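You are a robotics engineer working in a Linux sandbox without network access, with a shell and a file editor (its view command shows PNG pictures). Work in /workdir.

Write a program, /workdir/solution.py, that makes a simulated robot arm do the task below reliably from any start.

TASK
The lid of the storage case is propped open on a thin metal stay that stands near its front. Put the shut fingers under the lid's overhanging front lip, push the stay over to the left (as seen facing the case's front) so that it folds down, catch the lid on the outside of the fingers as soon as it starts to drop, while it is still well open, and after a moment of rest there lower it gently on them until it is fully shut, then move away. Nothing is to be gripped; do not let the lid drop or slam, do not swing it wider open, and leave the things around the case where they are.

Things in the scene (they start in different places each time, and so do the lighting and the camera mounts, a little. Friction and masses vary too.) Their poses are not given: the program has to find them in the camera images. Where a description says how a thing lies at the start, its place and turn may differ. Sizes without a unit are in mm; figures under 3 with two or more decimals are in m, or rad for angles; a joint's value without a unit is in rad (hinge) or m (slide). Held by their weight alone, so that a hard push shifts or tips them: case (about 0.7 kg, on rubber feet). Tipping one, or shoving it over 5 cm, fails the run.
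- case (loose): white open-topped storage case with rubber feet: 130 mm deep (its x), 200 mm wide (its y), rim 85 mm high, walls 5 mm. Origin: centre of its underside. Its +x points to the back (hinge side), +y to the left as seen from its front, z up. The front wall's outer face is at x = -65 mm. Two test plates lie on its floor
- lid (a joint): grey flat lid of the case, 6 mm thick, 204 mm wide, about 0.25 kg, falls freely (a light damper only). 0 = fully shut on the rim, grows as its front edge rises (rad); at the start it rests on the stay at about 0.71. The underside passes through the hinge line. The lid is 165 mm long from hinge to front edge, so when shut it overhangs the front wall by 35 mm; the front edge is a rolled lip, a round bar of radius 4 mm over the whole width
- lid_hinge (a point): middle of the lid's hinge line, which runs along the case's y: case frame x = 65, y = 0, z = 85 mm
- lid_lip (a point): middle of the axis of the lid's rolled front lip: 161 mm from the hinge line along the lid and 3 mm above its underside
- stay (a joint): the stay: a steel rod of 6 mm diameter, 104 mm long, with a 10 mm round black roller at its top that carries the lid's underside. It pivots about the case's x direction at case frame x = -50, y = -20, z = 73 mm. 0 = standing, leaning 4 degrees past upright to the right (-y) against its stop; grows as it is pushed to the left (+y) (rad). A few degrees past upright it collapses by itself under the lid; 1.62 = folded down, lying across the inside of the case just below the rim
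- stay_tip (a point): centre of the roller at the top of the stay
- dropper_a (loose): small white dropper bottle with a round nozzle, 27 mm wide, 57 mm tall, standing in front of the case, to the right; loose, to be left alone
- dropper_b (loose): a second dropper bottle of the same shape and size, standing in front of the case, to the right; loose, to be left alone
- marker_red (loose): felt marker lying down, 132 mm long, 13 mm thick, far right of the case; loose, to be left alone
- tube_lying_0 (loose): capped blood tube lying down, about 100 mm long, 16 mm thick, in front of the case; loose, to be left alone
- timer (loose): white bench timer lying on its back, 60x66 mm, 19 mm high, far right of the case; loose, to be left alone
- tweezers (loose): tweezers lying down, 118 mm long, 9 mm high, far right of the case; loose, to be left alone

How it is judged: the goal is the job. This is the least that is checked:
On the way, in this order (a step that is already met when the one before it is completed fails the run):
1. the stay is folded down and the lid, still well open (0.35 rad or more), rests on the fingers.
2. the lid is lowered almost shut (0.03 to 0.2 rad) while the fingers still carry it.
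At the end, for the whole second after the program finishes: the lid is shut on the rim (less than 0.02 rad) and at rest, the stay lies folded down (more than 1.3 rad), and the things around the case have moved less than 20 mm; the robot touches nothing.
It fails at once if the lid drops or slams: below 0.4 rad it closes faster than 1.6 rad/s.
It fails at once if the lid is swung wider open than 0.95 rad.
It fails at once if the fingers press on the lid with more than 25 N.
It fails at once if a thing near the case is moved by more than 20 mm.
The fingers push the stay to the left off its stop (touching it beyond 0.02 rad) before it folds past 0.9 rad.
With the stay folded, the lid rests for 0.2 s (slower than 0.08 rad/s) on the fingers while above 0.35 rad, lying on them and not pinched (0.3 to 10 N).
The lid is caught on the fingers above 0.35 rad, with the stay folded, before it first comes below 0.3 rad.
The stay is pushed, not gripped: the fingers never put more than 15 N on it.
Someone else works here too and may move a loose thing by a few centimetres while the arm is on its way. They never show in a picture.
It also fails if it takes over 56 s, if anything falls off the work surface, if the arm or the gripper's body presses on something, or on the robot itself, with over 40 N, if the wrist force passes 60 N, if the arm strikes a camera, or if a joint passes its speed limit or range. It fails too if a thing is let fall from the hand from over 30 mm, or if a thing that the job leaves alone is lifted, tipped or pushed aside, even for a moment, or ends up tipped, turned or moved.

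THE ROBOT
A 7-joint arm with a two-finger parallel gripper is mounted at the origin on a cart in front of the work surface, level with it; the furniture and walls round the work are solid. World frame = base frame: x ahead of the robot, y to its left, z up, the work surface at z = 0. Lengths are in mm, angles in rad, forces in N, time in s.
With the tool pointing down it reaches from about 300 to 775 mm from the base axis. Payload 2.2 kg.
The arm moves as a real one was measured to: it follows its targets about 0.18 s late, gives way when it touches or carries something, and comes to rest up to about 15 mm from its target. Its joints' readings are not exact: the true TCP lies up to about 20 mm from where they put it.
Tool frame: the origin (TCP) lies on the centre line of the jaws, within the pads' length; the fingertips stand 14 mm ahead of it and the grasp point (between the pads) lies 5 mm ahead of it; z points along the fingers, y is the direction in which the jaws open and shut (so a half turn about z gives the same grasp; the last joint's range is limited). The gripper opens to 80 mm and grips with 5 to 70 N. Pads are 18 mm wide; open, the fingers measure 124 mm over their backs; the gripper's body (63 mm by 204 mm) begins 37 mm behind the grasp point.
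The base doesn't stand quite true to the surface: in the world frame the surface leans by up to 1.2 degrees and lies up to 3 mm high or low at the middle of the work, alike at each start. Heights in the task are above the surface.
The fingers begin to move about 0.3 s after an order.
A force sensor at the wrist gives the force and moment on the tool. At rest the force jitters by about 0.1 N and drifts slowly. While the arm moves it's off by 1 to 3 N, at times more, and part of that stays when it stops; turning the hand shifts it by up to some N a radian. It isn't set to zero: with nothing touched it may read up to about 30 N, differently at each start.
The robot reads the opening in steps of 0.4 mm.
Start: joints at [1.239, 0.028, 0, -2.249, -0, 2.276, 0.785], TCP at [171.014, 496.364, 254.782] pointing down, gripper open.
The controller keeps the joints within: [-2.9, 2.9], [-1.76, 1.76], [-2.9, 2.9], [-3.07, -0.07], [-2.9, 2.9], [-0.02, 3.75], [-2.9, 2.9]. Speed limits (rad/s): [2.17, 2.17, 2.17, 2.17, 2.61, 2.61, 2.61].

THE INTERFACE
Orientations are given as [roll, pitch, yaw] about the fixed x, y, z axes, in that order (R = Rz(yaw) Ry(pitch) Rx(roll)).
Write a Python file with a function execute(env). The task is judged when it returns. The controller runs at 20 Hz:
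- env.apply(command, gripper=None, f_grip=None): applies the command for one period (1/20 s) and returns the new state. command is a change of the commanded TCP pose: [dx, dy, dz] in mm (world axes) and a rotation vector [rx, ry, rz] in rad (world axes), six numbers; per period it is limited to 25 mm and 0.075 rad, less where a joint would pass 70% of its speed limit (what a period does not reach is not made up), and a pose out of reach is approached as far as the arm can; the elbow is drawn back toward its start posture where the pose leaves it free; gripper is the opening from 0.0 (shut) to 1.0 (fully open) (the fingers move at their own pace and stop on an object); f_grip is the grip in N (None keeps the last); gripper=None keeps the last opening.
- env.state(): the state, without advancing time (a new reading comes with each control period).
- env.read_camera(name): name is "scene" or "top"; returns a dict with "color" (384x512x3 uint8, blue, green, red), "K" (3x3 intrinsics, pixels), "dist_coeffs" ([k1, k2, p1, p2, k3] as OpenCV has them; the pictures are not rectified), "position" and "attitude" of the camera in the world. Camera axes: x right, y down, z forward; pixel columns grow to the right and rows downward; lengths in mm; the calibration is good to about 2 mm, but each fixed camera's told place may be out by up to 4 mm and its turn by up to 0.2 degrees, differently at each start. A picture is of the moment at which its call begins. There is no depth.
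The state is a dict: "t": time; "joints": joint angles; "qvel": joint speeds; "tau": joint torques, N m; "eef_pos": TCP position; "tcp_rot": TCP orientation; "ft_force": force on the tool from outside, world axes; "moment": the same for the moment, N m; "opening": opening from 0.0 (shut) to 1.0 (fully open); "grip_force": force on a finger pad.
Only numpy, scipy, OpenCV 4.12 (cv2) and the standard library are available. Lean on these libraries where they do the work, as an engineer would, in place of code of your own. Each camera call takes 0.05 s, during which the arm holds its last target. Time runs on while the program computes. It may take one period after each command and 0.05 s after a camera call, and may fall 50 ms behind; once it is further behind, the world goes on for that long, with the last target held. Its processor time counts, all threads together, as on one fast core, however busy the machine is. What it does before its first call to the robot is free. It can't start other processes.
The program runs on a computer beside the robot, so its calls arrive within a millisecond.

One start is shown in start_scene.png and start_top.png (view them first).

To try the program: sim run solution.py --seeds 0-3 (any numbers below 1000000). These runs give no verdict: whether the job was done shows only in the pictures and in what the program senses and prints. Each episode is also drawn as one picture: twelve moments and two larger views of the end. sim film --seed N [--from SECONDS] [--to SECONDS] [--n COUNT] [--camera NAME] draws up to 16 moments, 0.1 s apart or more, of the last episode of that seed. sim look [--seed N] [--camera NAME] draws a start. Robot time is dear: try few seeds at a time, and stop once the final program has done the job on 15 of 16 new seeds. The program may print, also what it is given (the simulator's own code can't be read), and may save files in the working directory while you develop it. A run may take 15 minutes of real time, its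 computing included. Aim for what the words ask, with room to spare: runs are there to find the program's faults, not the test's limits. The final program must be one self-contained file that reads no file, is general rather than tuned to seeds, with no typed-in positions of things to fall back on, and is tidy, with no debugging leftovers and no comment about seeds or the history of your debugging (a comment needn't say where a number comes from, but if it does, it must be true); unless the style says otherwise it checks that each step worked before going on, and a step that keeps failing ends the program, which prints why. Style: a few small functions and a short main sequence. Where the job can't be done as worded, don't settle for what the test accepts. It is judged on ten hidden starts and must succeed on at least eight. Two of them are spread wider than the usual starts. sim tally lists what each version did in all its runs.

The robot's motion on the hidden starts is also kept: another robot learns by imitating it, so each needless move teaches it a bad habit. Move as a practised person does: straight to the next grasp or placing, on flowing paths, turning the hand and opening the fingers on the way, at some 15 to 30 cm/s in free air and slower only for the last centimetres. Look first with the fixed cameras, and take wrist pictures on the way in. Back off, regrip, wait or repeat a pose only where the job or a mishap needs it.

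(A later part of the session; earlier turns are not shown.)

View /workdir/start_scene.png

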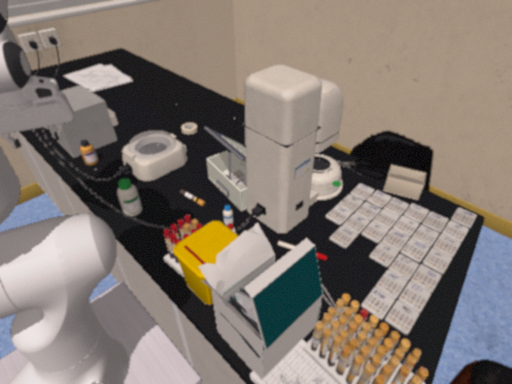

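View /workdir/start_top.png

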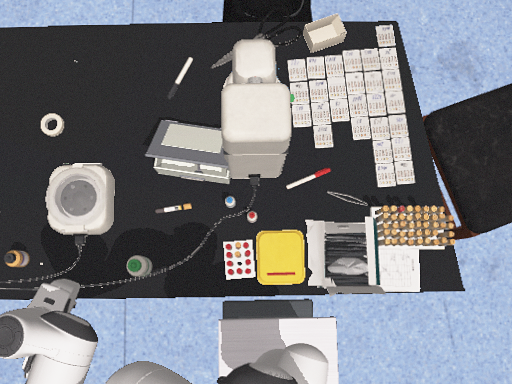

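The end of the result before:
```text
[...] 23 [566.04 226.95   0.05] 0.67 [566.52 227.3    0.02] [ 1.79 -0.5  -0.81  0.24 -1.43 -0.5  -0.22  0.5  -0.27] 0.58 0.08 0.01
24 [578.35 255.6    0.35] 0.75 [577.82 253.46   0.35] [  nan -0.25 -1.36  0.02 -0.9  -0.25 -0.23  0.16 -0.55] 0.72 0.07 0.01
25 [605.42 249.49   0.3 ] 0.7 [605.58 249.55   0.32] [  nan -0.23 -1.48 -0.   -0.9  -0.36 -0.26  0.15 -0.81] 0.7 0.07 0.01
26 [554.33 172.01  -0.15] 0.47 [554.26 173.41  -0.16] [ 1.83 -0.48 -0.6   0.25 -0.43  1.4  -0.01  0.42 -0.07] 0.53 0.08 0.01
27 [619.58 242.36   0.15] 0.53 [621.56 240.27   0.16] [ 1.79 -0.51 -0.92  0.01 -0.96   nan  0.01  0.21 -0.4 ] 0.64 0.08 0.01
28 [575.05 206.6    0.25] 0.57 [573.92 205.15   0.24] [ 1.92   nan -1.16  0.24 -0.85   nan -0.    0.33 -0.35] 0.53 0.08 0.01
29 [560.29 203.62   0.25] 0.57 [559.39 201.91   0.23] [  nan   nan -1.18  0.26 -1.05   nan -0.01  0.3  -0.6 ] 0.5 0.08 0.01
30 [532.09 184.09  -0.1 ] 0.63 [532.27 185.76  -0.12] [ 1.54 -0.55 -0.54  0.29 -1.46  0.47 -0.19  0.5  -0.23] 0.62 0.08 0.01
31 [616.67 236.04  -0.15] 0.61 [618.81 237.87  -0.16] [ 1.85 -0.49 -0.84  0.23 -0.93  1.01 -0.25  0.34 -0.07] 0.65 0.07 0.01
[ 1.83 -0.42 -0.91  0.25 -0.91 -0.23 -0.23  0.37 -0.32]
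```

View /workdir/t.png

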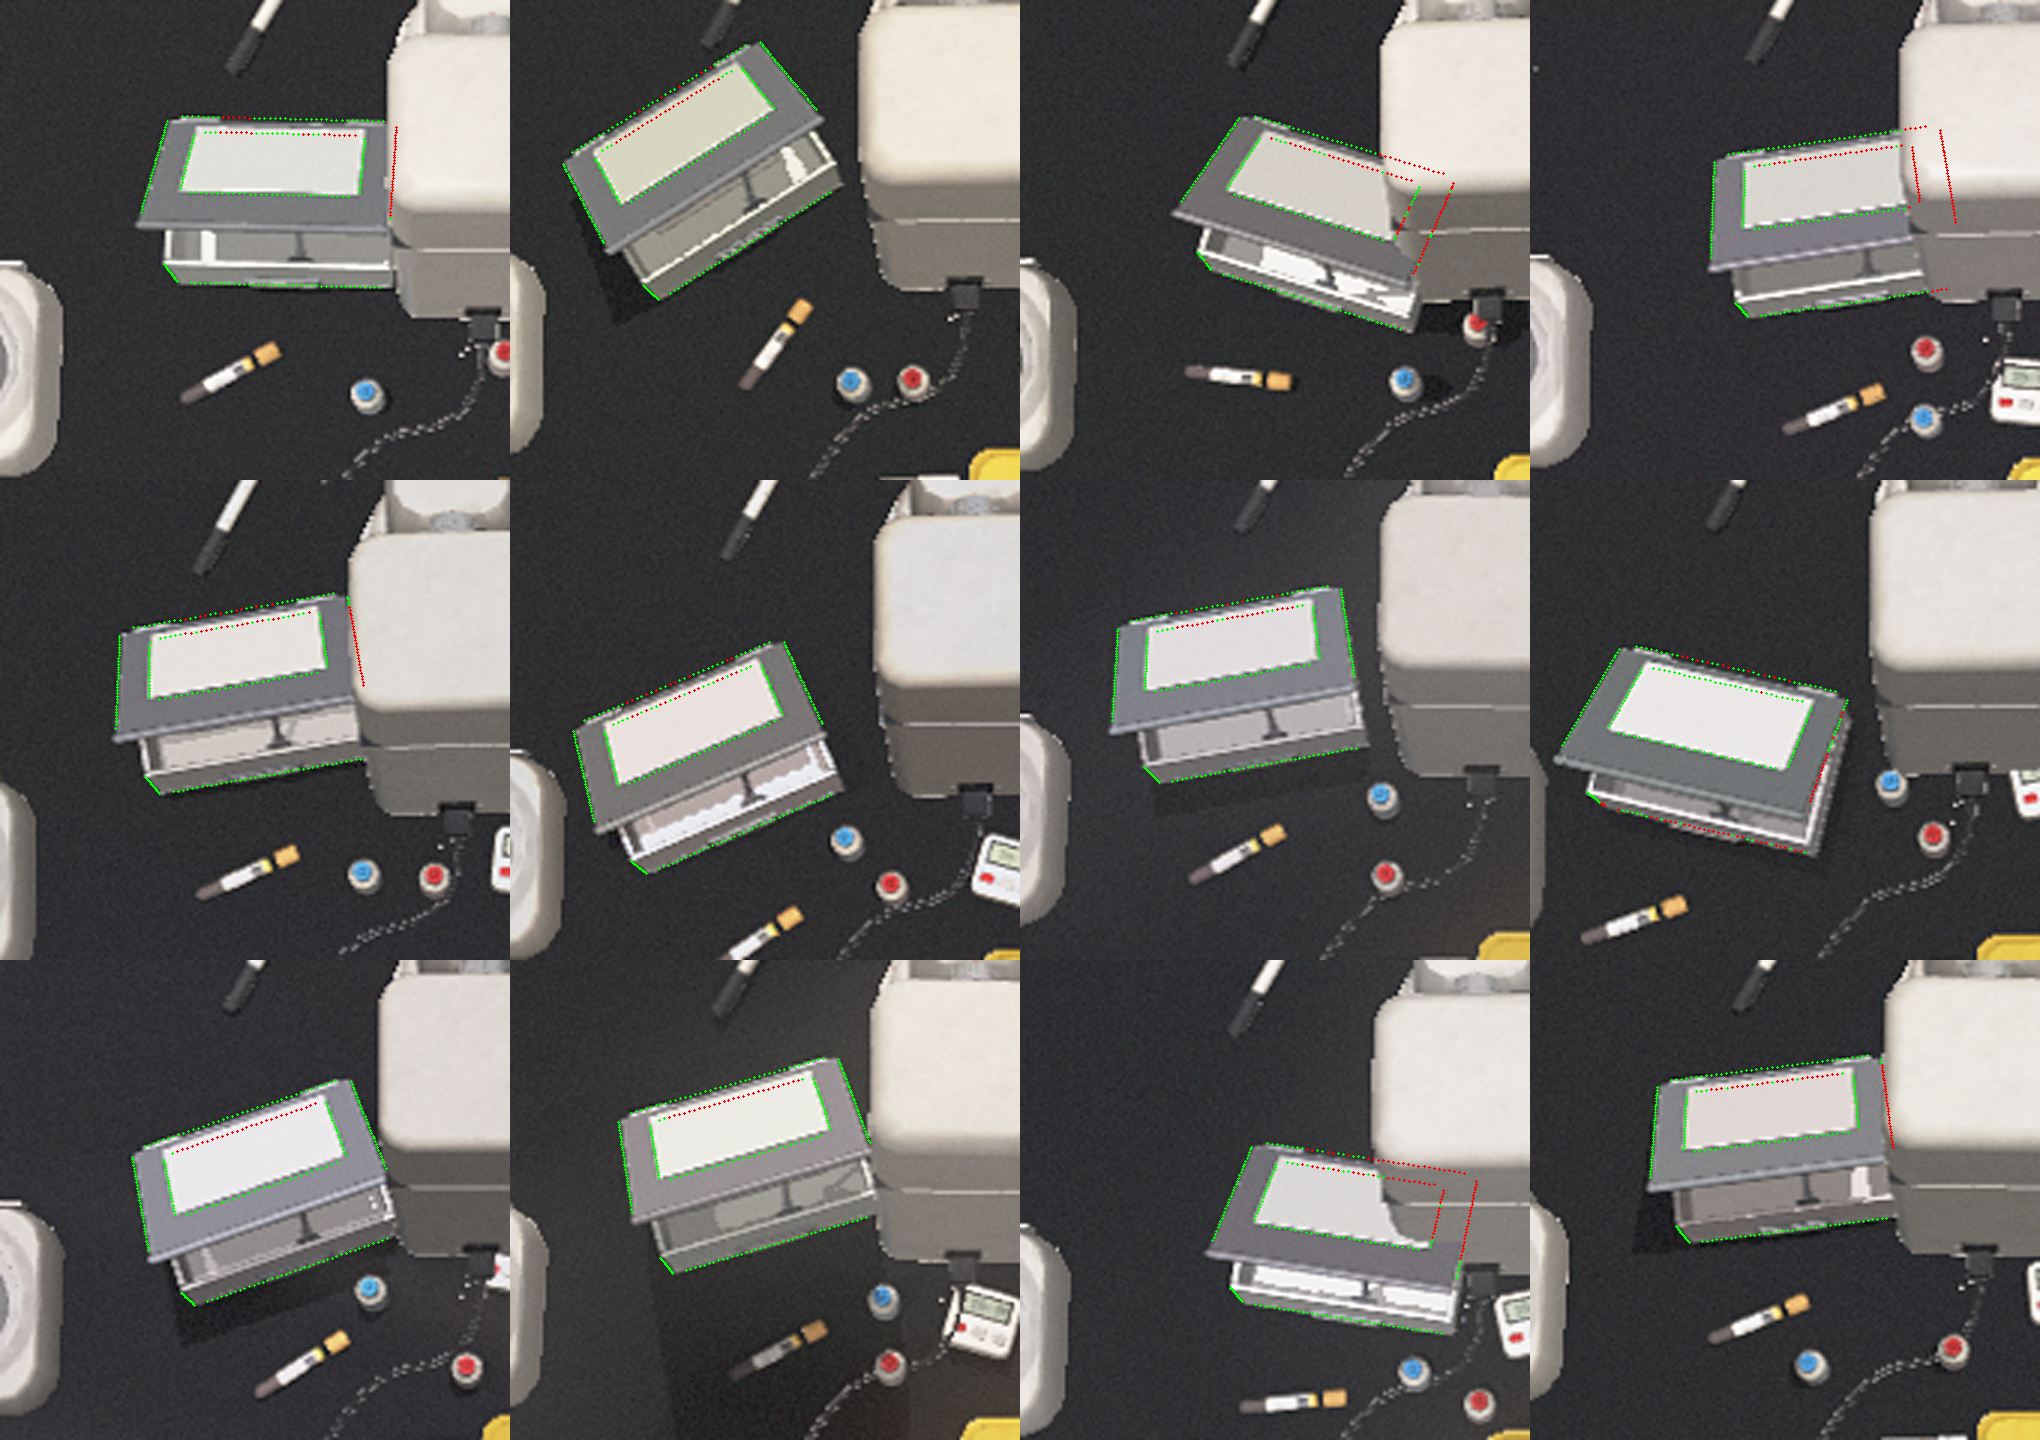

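```bash
cd /workdir; cat > ex1.py <<'E'
import pickle, time, numpy as np
from scipy.spatial.transform import Rotation as Ro
def toolR(yaw,pitch,roll=0):
    return Ro.from_euler('z',yaw)*Ro.from_euler('y',pitch-np.pi/2)*Ro.from_euler('x',np.pi)*Ro.from_euler('z',roll)
def execute(env):
    s=env.state(); L=[];P=[]
    c=[s['eef_pos'].copy(),Ro.from_euler('xyz',s['tcp_rot'])]
    def step(p,R):
        st=env.apply(np.r_[p-c[0],(R*c[1].inv()).as_rotvec()],gripper=0.,f_grip=20)
        c[:]=p,R; L.append((st,p,R.as_rotvec())); return st
    def move(p,R,T,guard=None):
        p0,R0=c; w=(R*R0.inv()).as_rotvec(); n=int(T*20); f0=env.state()['ft_force']
        for i in range(1,n+1):
            u=i/n; u=u**3*(10-15*u+6*u*u)
            st=step(p0+(np.array(p)-p0)*u,Ro.from_rotvec(w*u)*R0)
            if guard and np.linalg.norm(st['ft_force']-f0)>guard: print('contact',st['eef_pos']); return
    def snap():
        P.append((env.state(),env.read_camera('top'),env.read_camera('scene')))
    def rest():
        for _ in range(10): step(*c)
        snap(); s=env.state()
        print(round(s['t'],1),'err',(s['eef_pos']-c[0]).round(1),(Ro.from_euler('xyz',s['tcp_rot'])*c[1].inv()).as_rotvec().round(3),'q',s['joints'].round(2),'F',s['ft_force'].round(1))
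    snap(); r=np.radians
    move([330,380,250],toolR(.7,r(70)),1.4);rest()
    move([450,280,220],toolR(.26,r(47)),1.4);rest()
    move([450,230,200],toolR(0,r(45)),1.2);rest()
    move([450,270,210],toolR(-.4,r(45)),1.5);rest()
    move([450,260,210],toolR(-.2,r(45),r(-40)),1.5);rest()
    move([450,260,210],toolR(0,r(45),r(-80)),1.5);rest()
    move([450,240,210],toolR(.2,r(45),r(-60)),1.5);rest()
    move([450,240,210],toolR(.2,r(47),r(30)),2.2);rest()
    move([440,230,210],toolR(.5,r(50),0),1.5);rest()
    move([440,200,120],toolR(.2,r(55),0),1.5);rest()
    move([490,60,250],toolR(0,r(50),0),1.6);rest()
    move([570,60,250],toolR(0,r(50),0),3.5,guard=8);rest()
    name='/workdir/data/e_%d.pkl'%time.time_ns()
    pickle.dump((L,P),open(name,'wb')); print(name)
E
sim run ex1.py --seeds 17; mv data/e_*.pkl data/e17.pkl
```

```text
seed 17: ran (28.9 s)
  peaks (forces smoothed over 0.04 s; joint_speed as a share of its limit): {'wrist_N': 1.11, 'joint_speed': 0.69}
  printed:
    2.1 err [ 5.3  4.9 -4.4] [-0.015  0.014  0.009] q [ 0.97 -0.09 -0.12 -2.54 -0.16  2.77  1.06] F [ 6.3  1.  -1.9]
    4.1 err [-26.7  15.5   5. ] [-0.047  0.073  0.078] q [ 0.53  0.   -0.05 -2.48 -1.59  3.03  2.48] F [ 6.9  0.5 -1.8]
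    5.9 err [-18.1  23.6   2.8] [-0.023  0.089  0.087] q [ 0.51  0.   -0.05 -2.52 -1.7   2.89  2.77] F [ 6.6  0.5 -1.5]
    8.0 err [-24.8  14.8   5.8] [0.003 0.079 0.101] q [ 0.62  0.01  0.06 -2.47 -1.23  2.52  2.78] F [ 6.6  0.1 -1.3]
    10.1 err [-19.7  23.7   4.5] [-0.033  0.09   0.007] q [ 0.63  0.01  0.01 -2.47 -1.29  2.59  2.01] F [ 6.5  0.4 -2. ]
    12.2 err [-18.9  25.3   2.6] [-0.082  0.053 -0.026] q [ 0.62  0.01 -0.01 -2.48 -1.47  2.68  1.3 ] F [ 6.4  0.4 -2. ]
    14.3 err [-15.9  24.3  -0.1] [-0.106  0.062  0.017] q [ 0.53  0.01 -0.06 -2.5  -1.72  2.91  1.6 ] F [ 6.   1.1 -2.3]
    17.1 err [-10.   25.   26.7] [-0.047  0.073  0.118] q [ 0.61 -0.03 -0.21 -2.5  -1.54  3.06  2.89] F [ 6.9  0.5 -1.6]
    19.2 err [-10.6  28.3  26.3] [-0.072  0.088  0.023] q [ 0.66 -0.07 -0.26 -2.67 -0.75  3.19  1.41] F [ 6.5  0.9 -1.7]
    21.3 err [-22.   19.8  34.7] [-0.035  0.103  0.05 ] q [ 0.24  0.1   0.08 -2.54 -1.64  3.09  2.47] F [ 6.8  0.8 -1.7]
    23.5 err [-8.9 28.4 30.3] [-0.013  0.1    0.036] q [ 0.21 -0.24 -0.12 -2.69 -0.67  3.04  1.48] F [ 6.8  0.6 -1.7]
    27.6 err [-24.   25.1  33.4] [-0.016  0.098  0.034] q [ 0.06 -0.07  0.04 -2.52 -0.47  3.04  1.3 ] F [ 7.   0.5 -1.4]
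    /workdir/data/e_1799220039111893730.pkl
seed 17 drawn, picture: /workdir/pics/film_33_17.png
1 run
```

View /workdir/pics/film_33_17.png

```bash
cd /workdir; cat > a1.py <<'E'
import pickle,numpy as np,cv2
from scipy.spatial.transform import Rotation as Ro
np.set_printoptions(precision=2,suppress=True,linewidth=190)
L,P=pickle.load(open('data/e17.pkl','rb'))
for s,p,r in L[:80:2]+L[-80::6]:
    print(round(s['t'],2),p.round(0),(s['eef_pos']-p).round(1),(Ro.from_euler('xyz',s['tcp_rot'])*Ro.from_rotvec(r).inv()).as_rotvec(),s['joints'],s['qvel'],s['ft_force'].round(1))
T=[cv2.resize(p[1]['color'][130:310,110:310],None,fx=2.5,fy=2.5,interpolation=cv2.INTER_CUBIC) for p in P[1:]]
S=[cv2.resize(p[2]['color'][50:230,60:260],None,fx=2.5,fy=2.5,interpolation=cv2.INTER_CUBIC) for p in P[1:]]
cv2.imwrite('t.png',np.vstack([np.hstack(T[i:i+4]) for i in (0,4,8)]))
cv2.imwrite('s.png',np.vstack([np.hstack(S[i:i+4]) for i in (0,4,8)]))
E
python3 a1.py
```

View /workdir/t.png

View /workdir/s.png

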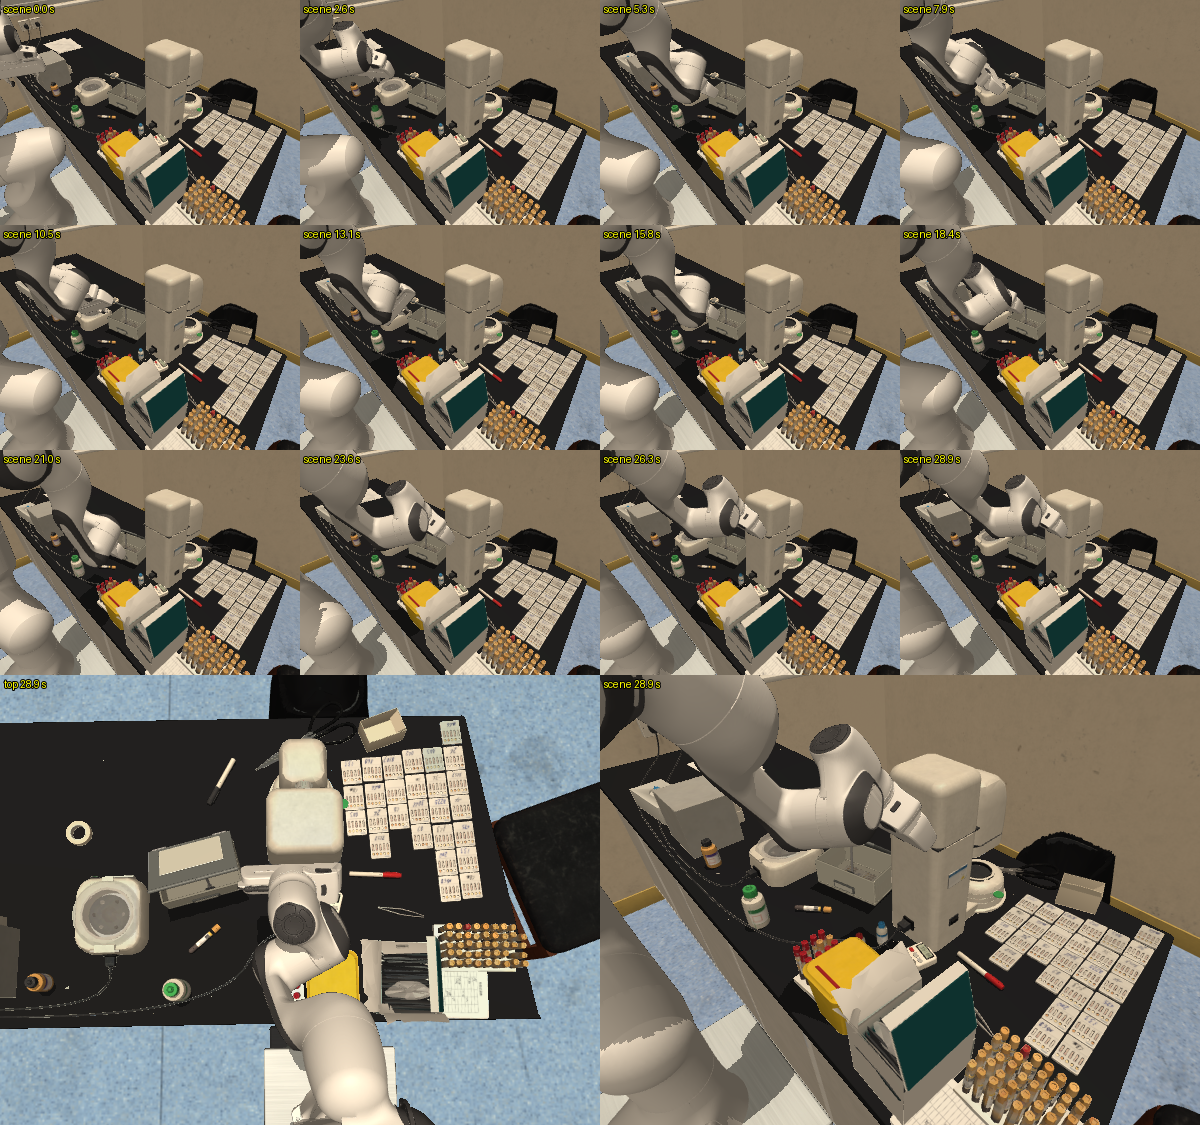

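```text
0.15 [171. 497. 256.] [-0.1  0.   0. ] [-0.  0.  0.] [ 1.24  0.03  0.   -2.25  0.    2.28  0.79] [-0. -0. -0. -0. -0.  0. -0.] [ 5.9  0.7 -2.2]
0.25 [173. 495. 255.] [-1.6  1.2  0. ] [-0.    0.    0.01] [ 1.24  0.03  0.   -2.25 -0.    2.28  0.79] [-0.  0.  0.  0. -0.  0.  0.] [ 5.8  0.6 -2.2]
0.35 [178. 492. 255.] [-6.6  4.9  0.2] [-0.01  0.01  0.02] [ 1.24  0.03 -0.   -2.25 -0.    2.28  0.79] [ 0.    0.   -0.02  0.    0.    0.    0.  ] [ 5.9  0.8 -2.3]
0.45 [188. 485. 255.] [-13.8  11.4   0.6] [-0.03  0.02  0.05] [ 1.24  0.03 -0.   -2.25  0.    2.28  0.79] [-0.03  0.   -0.06 -0.01  0.    0.06  0.02] [ 6.1 -0.1 -1.8]
0.55 [202. 474. 254.] [-21.   20.6   0.5] [-0.04  0.03  0.08] [ 1.23  0.03 -0.01 -2.25  0.    2.29  0.79] [-0.09 -0.01 -0.1  -0.1   0.    0.24  0.09] [ 5.1  1.  -1.2]
0.65 [220. 461. 254.] [-26.6  29.4  -0.9] [-0.06  0.05  0.1 ] [ 1.22  0.02 -0.02 -2.27 -0.    2.32  0.8 ] [-0.15 -0.08 -0.15 -0.24 -0.06  0.4   0.17] [ 5.7  0.9 -2.4]
0.75 [240. 446. 253.] [-29.2  35.5  -2.3] [-0.07  0.06  0.12] [ 1.2   0.01 -0.04 -2.3  -0.01  2.37  0.83] [-0.22 -0.16 -0.19 -0.35 -0.15  0.53  0.26] [ 7.  -0.2 -2.6]
0.85 [261. 431. 252.] [-29.   38.3  -2.9] [-0.08  0.06  0.13] [ 1.18 -0.01 -0.06 -2.34 -0.03  2.43  0.85] [-0.28 -0.21 -0.21 -0.42 -0.2   0.61  0.31] [ 6.9  2.3 -3.1]
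0.95 [282. 416. 252.] [-26.4  37.6  -2.8] [-0.08  0.06  0.13] [ 1.15 -0.03 -0.08 -2.38 -0.05  2.49  0.89] [-0.32 -0.22 -0.21 -0.43 -0.24  0.65  0.35] [ 7.8  0.5 -2.1]
1.05 [299. 402. 251.] [-22.   33.9  -2.6] [-0.08  0.05  0.12] [ 1.11 -0.05 -0.1  -2.42 -0.08  2.56  0.92] [-0.35 -0.19 -0.19 -0.4  -0.25  0.65  0.37] [ 6.7  1.6 -1.3]
1.15 [314. 392. 251.] [-16.2  28.1  -2.6] [-0.07  0.05  0.11] [ 1.08 -0.07 -0.12 -2.46 -0.1   2.62  0.96] [-0.34 -0.14 -0.14 -0.34 -0.24  0.59  0.35] [ 6.6  1.  -1.6]
1.25 [323. 385. 250.] [-9.8 21.1 -2.9] [-0.06  0.04  0.08] [ 1.04 -0.08 -0.13 -2.49 -0.12  2.68  0.99] [-0.3  -0.09 -0.09 -0.26 -0.21  0.49  0.31] [ 7.1 -1.5 -2.3]
1.35 [328. 381. 250.] [-3.4 14.2 -3.6] [-0.04  0.03  0.06] [ 1.02 -0.09 -0.14 -2.51 -0.14  2.72  1.02] [-0.24 -0.05 -0.03 -0.18 -0.15  0.36  0.24] [ 5.7 -0.7 -1.3]
1.45 [330. 380. 250.] [ 1.9  8.7 -4.2] [-0.03  0.02  0.03] [ 1.   -0.09 -0.14 -2.53 -0.15  2.75  1.04] [-0.15 -0.02  0.   -0.11 -0.08  0.21  0.16] [ 6.3  0.4 -2.4]
1.55 [330. 380. 250.] [ 4.9  5.4 -4.8] [-0.02  0.02  0.02] [ 0.99 -0.09 -0.14 -2.54 -0.16  2.76  1.05] [-0.06 -0.01 -0.   -0.05 -0.03  0.1   0.08] [ 6.6  0.6 -1.9]
1.65 [330. 380. 250.] [ 5.8  4.4 -4.8] [-0.02  0.02  0.01] [ 0.98 -0.09 -0.14 -2.54 -0.16  2.77  1.06] [-0.01 -0.01  0.   -0.02  0.    0.03  0.04] [ 6.5  0.7 -1.6]
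1.75 [330. 380. 250.] [ 5.7  4.4 -4.8] [-0.02  0.01  0.01] [ 0.98 -0.09 -0.13 -2.54 -0.16  2.77  1.06] [-0.02 -0.01  0.04 -0.    0.    0.01  0.02] [ 6.5  1.1 -1.9]
1.85 [330. 380. 250.] [ 5.4  4.7 -4.6] [-0.01  0.01  0.01] [ 0.98 -0.09 -0.13 -2.54 -0.16  2.77  1.06] [-0.04 -0.    0.05 -0.   -0.   -0.    0.01] [ 6.8  0.7 -2.2]
1.95 [330. 380. 250.] [ 5.2  4.9 -4.5] [-0.01  0.01  0.01] [ 0.98 -0.09 -0.13 -2.54 -0.16  2.77  1.06] [-0.04  0.    0.05 -0.   -0.   -0.    0.  ] [ 6.4  1.1 -1.8]
2.15 [330. 380. 250.] [ 5.3  4.9 -4.4] [-0.01  0.01  0.01] [ 0.97 -0.09 -0.12 -2.54 -0.16  2.77  1.06] [-0.03 -0.    0.03 -0.   -0.    0.    0.  ] [ 6.3  1.  -1.9]
2.25 [331. 379. 250.] [ 4.1  5.8 -4.1] [-0.02  0.02  0.01] [ 0.96 -0.09 -0.11 -2.54 -0.16  2.77  1.06] [-0.03  0.    0.03 -0.   -0.    0.01  0.  ] [ 6.3  1.  -1.9]
2.35 [335. 376. 249.] [ 0.7  8.8 -3.1] [-0.02  0.03  0.02] [ 0.96 -0.09 -0.11 -2.54 -0.16  2.77  1.07] [-0.07 -0.    0.04 -0.02 -0.02  0.06  0.05] [ 6.5  1.5 -2. ]
2.45 [342. 370. 247.] [-4.5 13.4 -1.3] [-0.03  0.04  0.04] [ 0.95 -0.09 -0.11 -2.54 -0.17  2.78  1.08] [-0.14  0.    0.04 -0.05 -0.2   0.16  0.2 ] [ 6.   2.  -1.7]
2.55 [353. 361. 244.] [-10.   18.3   1.2] [-0.04  0.06  0.06] [ 0.93 -0.09 -0.1  -2.55 -0.2   2.81  1.11] [-0.27 -0.    0.05 -0.1  -0.47  0.3   0.44] [ 7.   1.4 -0.6]
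2.65 [367. 349. 241.] [-14.8  22.    4.1] [-0.05  0.07  0.08] [ 0.89 -0.09 -0.1  -2.56 -0.27  2.84  1.17] [-0.44 -0.    0.07 -0.15 -0.87  0.44  0.78] [ 3.8  1.7 -1.3]
2.75 [382. 337. 237.] [-18.4  23.5   7.6] [-0.06  0.08  0.1 ] [ 0.84 -0.09 -0.09 -2.58 -0.38  2.89  1.27] [-0.64  0.01  0.12 -0.14 -1.39  0.51  1.23] [ 6.5  0.4 -0.5]
2.85 [398. 323. 233.] [-21.7  23.9  10.6] [-0.07  0.08  0.12] [ 0.77 -0.09 -0.07 -2.59 -0.54  2.94  1.41] [-0.69  0.07  0.12 -0.05 -1.72  0.45  1.52] [ 6.6 -0.3 -1.3]
2.95 [413. 311. 229.] [-26.6  24.7  11.9] [-0.08  0.09  0.13] [ 0.71 -0.08 -0.06 -2.59 -0.72  2.98  1.57] [-0.62  0.1   0.1  -0.   -1.8   0.36  1.64] [ 7.4 -0.2 -1.5]
3.05 [427. 299. 226.] [-34.5  25.   10.7] [-0.09  0.1   0.15] [ 0.65 -0.07 -0.05 -2.59 -0.9   3.01  1.74] [-0.49  0.1   0.06  0.04 -1.81  0.25  1.72] [ 7.2  0.9 -1.9]
3.15 [438. 290. 223.] [-40.5  24.6   9.5] [-0.09  0.11  0.15] [ 0.61 -0.06 -0.05 -2.58 -1.08  3.03  1.91] [-0.35  0.11 -0.    0.16 -1.8   0.11  1.78] [ 6.5  1.9 -2.3]
3.25 [445. 284. 221.] [-41.7  22.7   8.9] [-0.09  0.11  0.15] [ 0.58 -0.05 -0.05 -2.56 -1.26  3.03  2.09] [-0.26  0.13  0.    0.25 -1.72  0.01  1.77] [ 6.9  0.3 -1.9]
3.35 [449. 281. 220.] [-38.7  19.6   8. ] [-0.08  0.09  0.13] [ 0.56 -0.03 -0.05 -2.53 -1.41  3.03  2.25] [-0.18  0.14  0.    0.24 -1.33  0.    1.43] [ 5.9  0.2 -2.1]
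3.45 [450. 280. 220.] [-34.   16.4   6.7] [-0.07  0.08  0.11] [ 0.54 -0.02 -0.05 -2.51 -1.52  3.03  2.37] [-0.1   0.13 -0.    0.18 -0.78 -0.    0.9 ] [ 6.8  0.3 -2.5]
3.55 [450. 280. 220.] [-30.1  14.7   5.5] [-0.06  0.07  0.09] [ 0.53 -0.01 -0.05 -2.5  -1.57  3.03  2.44] [-0.03  0.08  0.    0.11 -0.32  0.    0.43] [ 7.1  0.8 -2. ]
3.65 [450. 280. 220.] [-28.1  14.8   4.8] [-0.05  0.07  0.09] [ 0.53 -0.   -0.05 -2.49 -1.59  3.03  2.46] [-0.    0.05  0.    0.05 -0.08  0.    0.16] [ 6.9  1.3 -1.6]
3.75 [450. 280. 220.] [-27.2  15.3   4.7] [-0.05  0.07  0.08] [ 0.53  0.   -0.05 -2.49 -1.59  3.03  2.47] [ 0.    0.02 -0.    0.02 -0.01 -0.    0.06] [ 6.8  1.1 -1.8]
3.85 [450. 280. 220.] [-26.9  15.5   4.8] [-0.05  0.07  0.08] [ 0.53  0.   -0.05 -2.48 -1.59  3.03  2.48] [-0.    0.    0.    0.01 -0.    0.    0.02] [ 7.2  0.5 -1.5]
3.95 [450. 280. 220.] [-26.8  15.5   4.9] [-0.05  0.07  0.08] [ 0.53  0.   -0.05 -2.48 -1.59  3.03  2.48] [-0.   -0.    0.    0.   -0.   -0.    0.01] [ 7.1  0.5 -1.6]
4.15 [450. 280. 220.] [-26.7  15.6   5. ] [-0.05  0.07  0.08] [ 0.53  0.   -0.05 -2.48 -1.59  3.03  2.48] [-0.  0.  0.  0.  0. -0.  0.] [ 7.   0.6 -1.8]
4.25 [450. 279. 220.] [-26.8  16.4   5.3] [-0.05  0.07  0.08] [ 0.53  0.   -0.05 -2.48 -1.59  3.03  2.48] [-0.    0.    0.   -0.   -0.   -0.    0.01] [ 7.1  0.5 -1.5]
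23.55 [490.  60. 250.] [-8.9 28.3 30.3] [-0.01  0.1   0.04] [ 0.21 -0.24 -0.12 -2.7  -0.67  3.04  1.48] [-0.05  0.    0.06 -0.    0.05  0.   -0.04] [ 6.8  0.7 -1.6]
23.85 [491.  60. 250.] [-9.5 28.  30.1] [-0.01  0.1   0.04] [ 0.19 -0.24 -0.1  -2.7  -0.65  3.04  1.46] [-0.07  0.    0.09 -0.    0.09 -0.   -0.07] [ 7.   0.2 -1.6]
24.15 [494.  60. 250.] [-12.   27.9  30.6] [-0.02  0.1   0.03] [ 0.17 -0.24 -0.07 -2.7  -0.62  3.04  1.44] [-0.07  0.    0.08 -0.    0.09  0.   -0.07] [ 7.1  0.5 -1.6]
24.45 [500.  60. 250.] [-17.5  27.1  31.2] [-0.02  0.1   0.03] [ 0.15 -0.23 -0.05 -2.7  -0.59  3.04  1.42] [-0.06  0.    0.07 -0.    0.09  0.   -0.08] [ 6.9  0.2 -1.7]
24.75 [510.  60. 250.] [-26.1  25.8  31.7] [-0.02  0.11  0.03] [ 0.13 -0.23 -0.03 -2.7  -0.57  3.04  1.4 ] [-0.06  0.    0.06  0.    0.09 -0.   -0.08] [ 7.1  1.1 -1.2]
25.05 [522.  60. 250.] [-32.5  24.7  33.8] [-0.02  0.1   0.03] [ 0.11 -0.22 -0.01 -2.68 -0.54  3.04  1.37] [-0.05  0.09  0.05  0.09  0.07  0.   -0.07] [ 6.7  1.  -1.8]
25.35 [534.  60. 250.] [-33.5  24.5  33.9] [-0.02  0.1   0.03] [ 0.1  -0.19  0.   -2.65 -0.52  3.04  1.35] [-0.04  0.12  0.04  0.13  0.07 -0.   -0.06] [ 6.5  0.2 -1.4]
25.65 [547.  60. 250.] [-32.9  24.5  33.8] [-0.02  0.1   0.03] [ 0.09 -0.15  0.02 -2.61 -0.5   3.04  1.34] [-0.03  0.12  0.03  0.12  0.05  0.   -0.06] [ 6.6  0.8 -1.6]
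25.95 [557.  60. 250.] [-31.5  24.7  33.7] [-0.02  0.1   0.03] [ 0.08 -0.12  0.02 -2.58 -0.49  3.04  1.32] [-0.02  0.1   0.02  0.11  0.04  0.   -0.04] [ 7.   0.1 -1.8]
26.25 [564.  60. 250.] [-29.3  24.7  33.6] [-0.02  0.1   0.03] [ 0.07 -0.1   0.03 -2.55 -0.48  3.04  1.31] [-0.02  0.08  0.01  0.08  0.03  0.   -0.03] [ 6.9  0.8 -1.9]
26.55 [569.  60. 250.] [-26.8  24.9  33.5] [-0.02  0.1   0.03] [ 0.07 -0.08  0.03 -2.53 -0.47  3.04  1.3 ] [-0.01  0.05  0.01  0.05  0.02  0.   -0.02] [ 7.   1.  -1.2]
26.85 [570.  60. 250.] [-24.8  25.1  33.4] [-0.02  0.1   0.03] [ 0.07 -0.07  0.03 -2.52 -0.47  3.04  1.3 ] [-0.01  0.02  0.01  0.02  0.    0.   -0.01] [ 6.9  0.7 -1.2]
27.15 [570.  60. 250.] [-24.   25.1  33.3] [-0.02  0.1   0.03] [ 0.06 -0.07  0.04 -2.52 -0.47  3.04  1.3 ] [-0.    0.    0.01  0.    0.    0.   -0.  ] [ 7.   0.5 -1.5]
27.45 [570.  60. 250.] [-24.   25.2  33.4] [-0.02  0.1   0.03] [ 0.06 -0.07  0.04 -2.52 -0.47  3.04  1.3 ] [-0.  0.  0.  0.  0.  0. -0.] [ 7.   0.5 -1.5]
```

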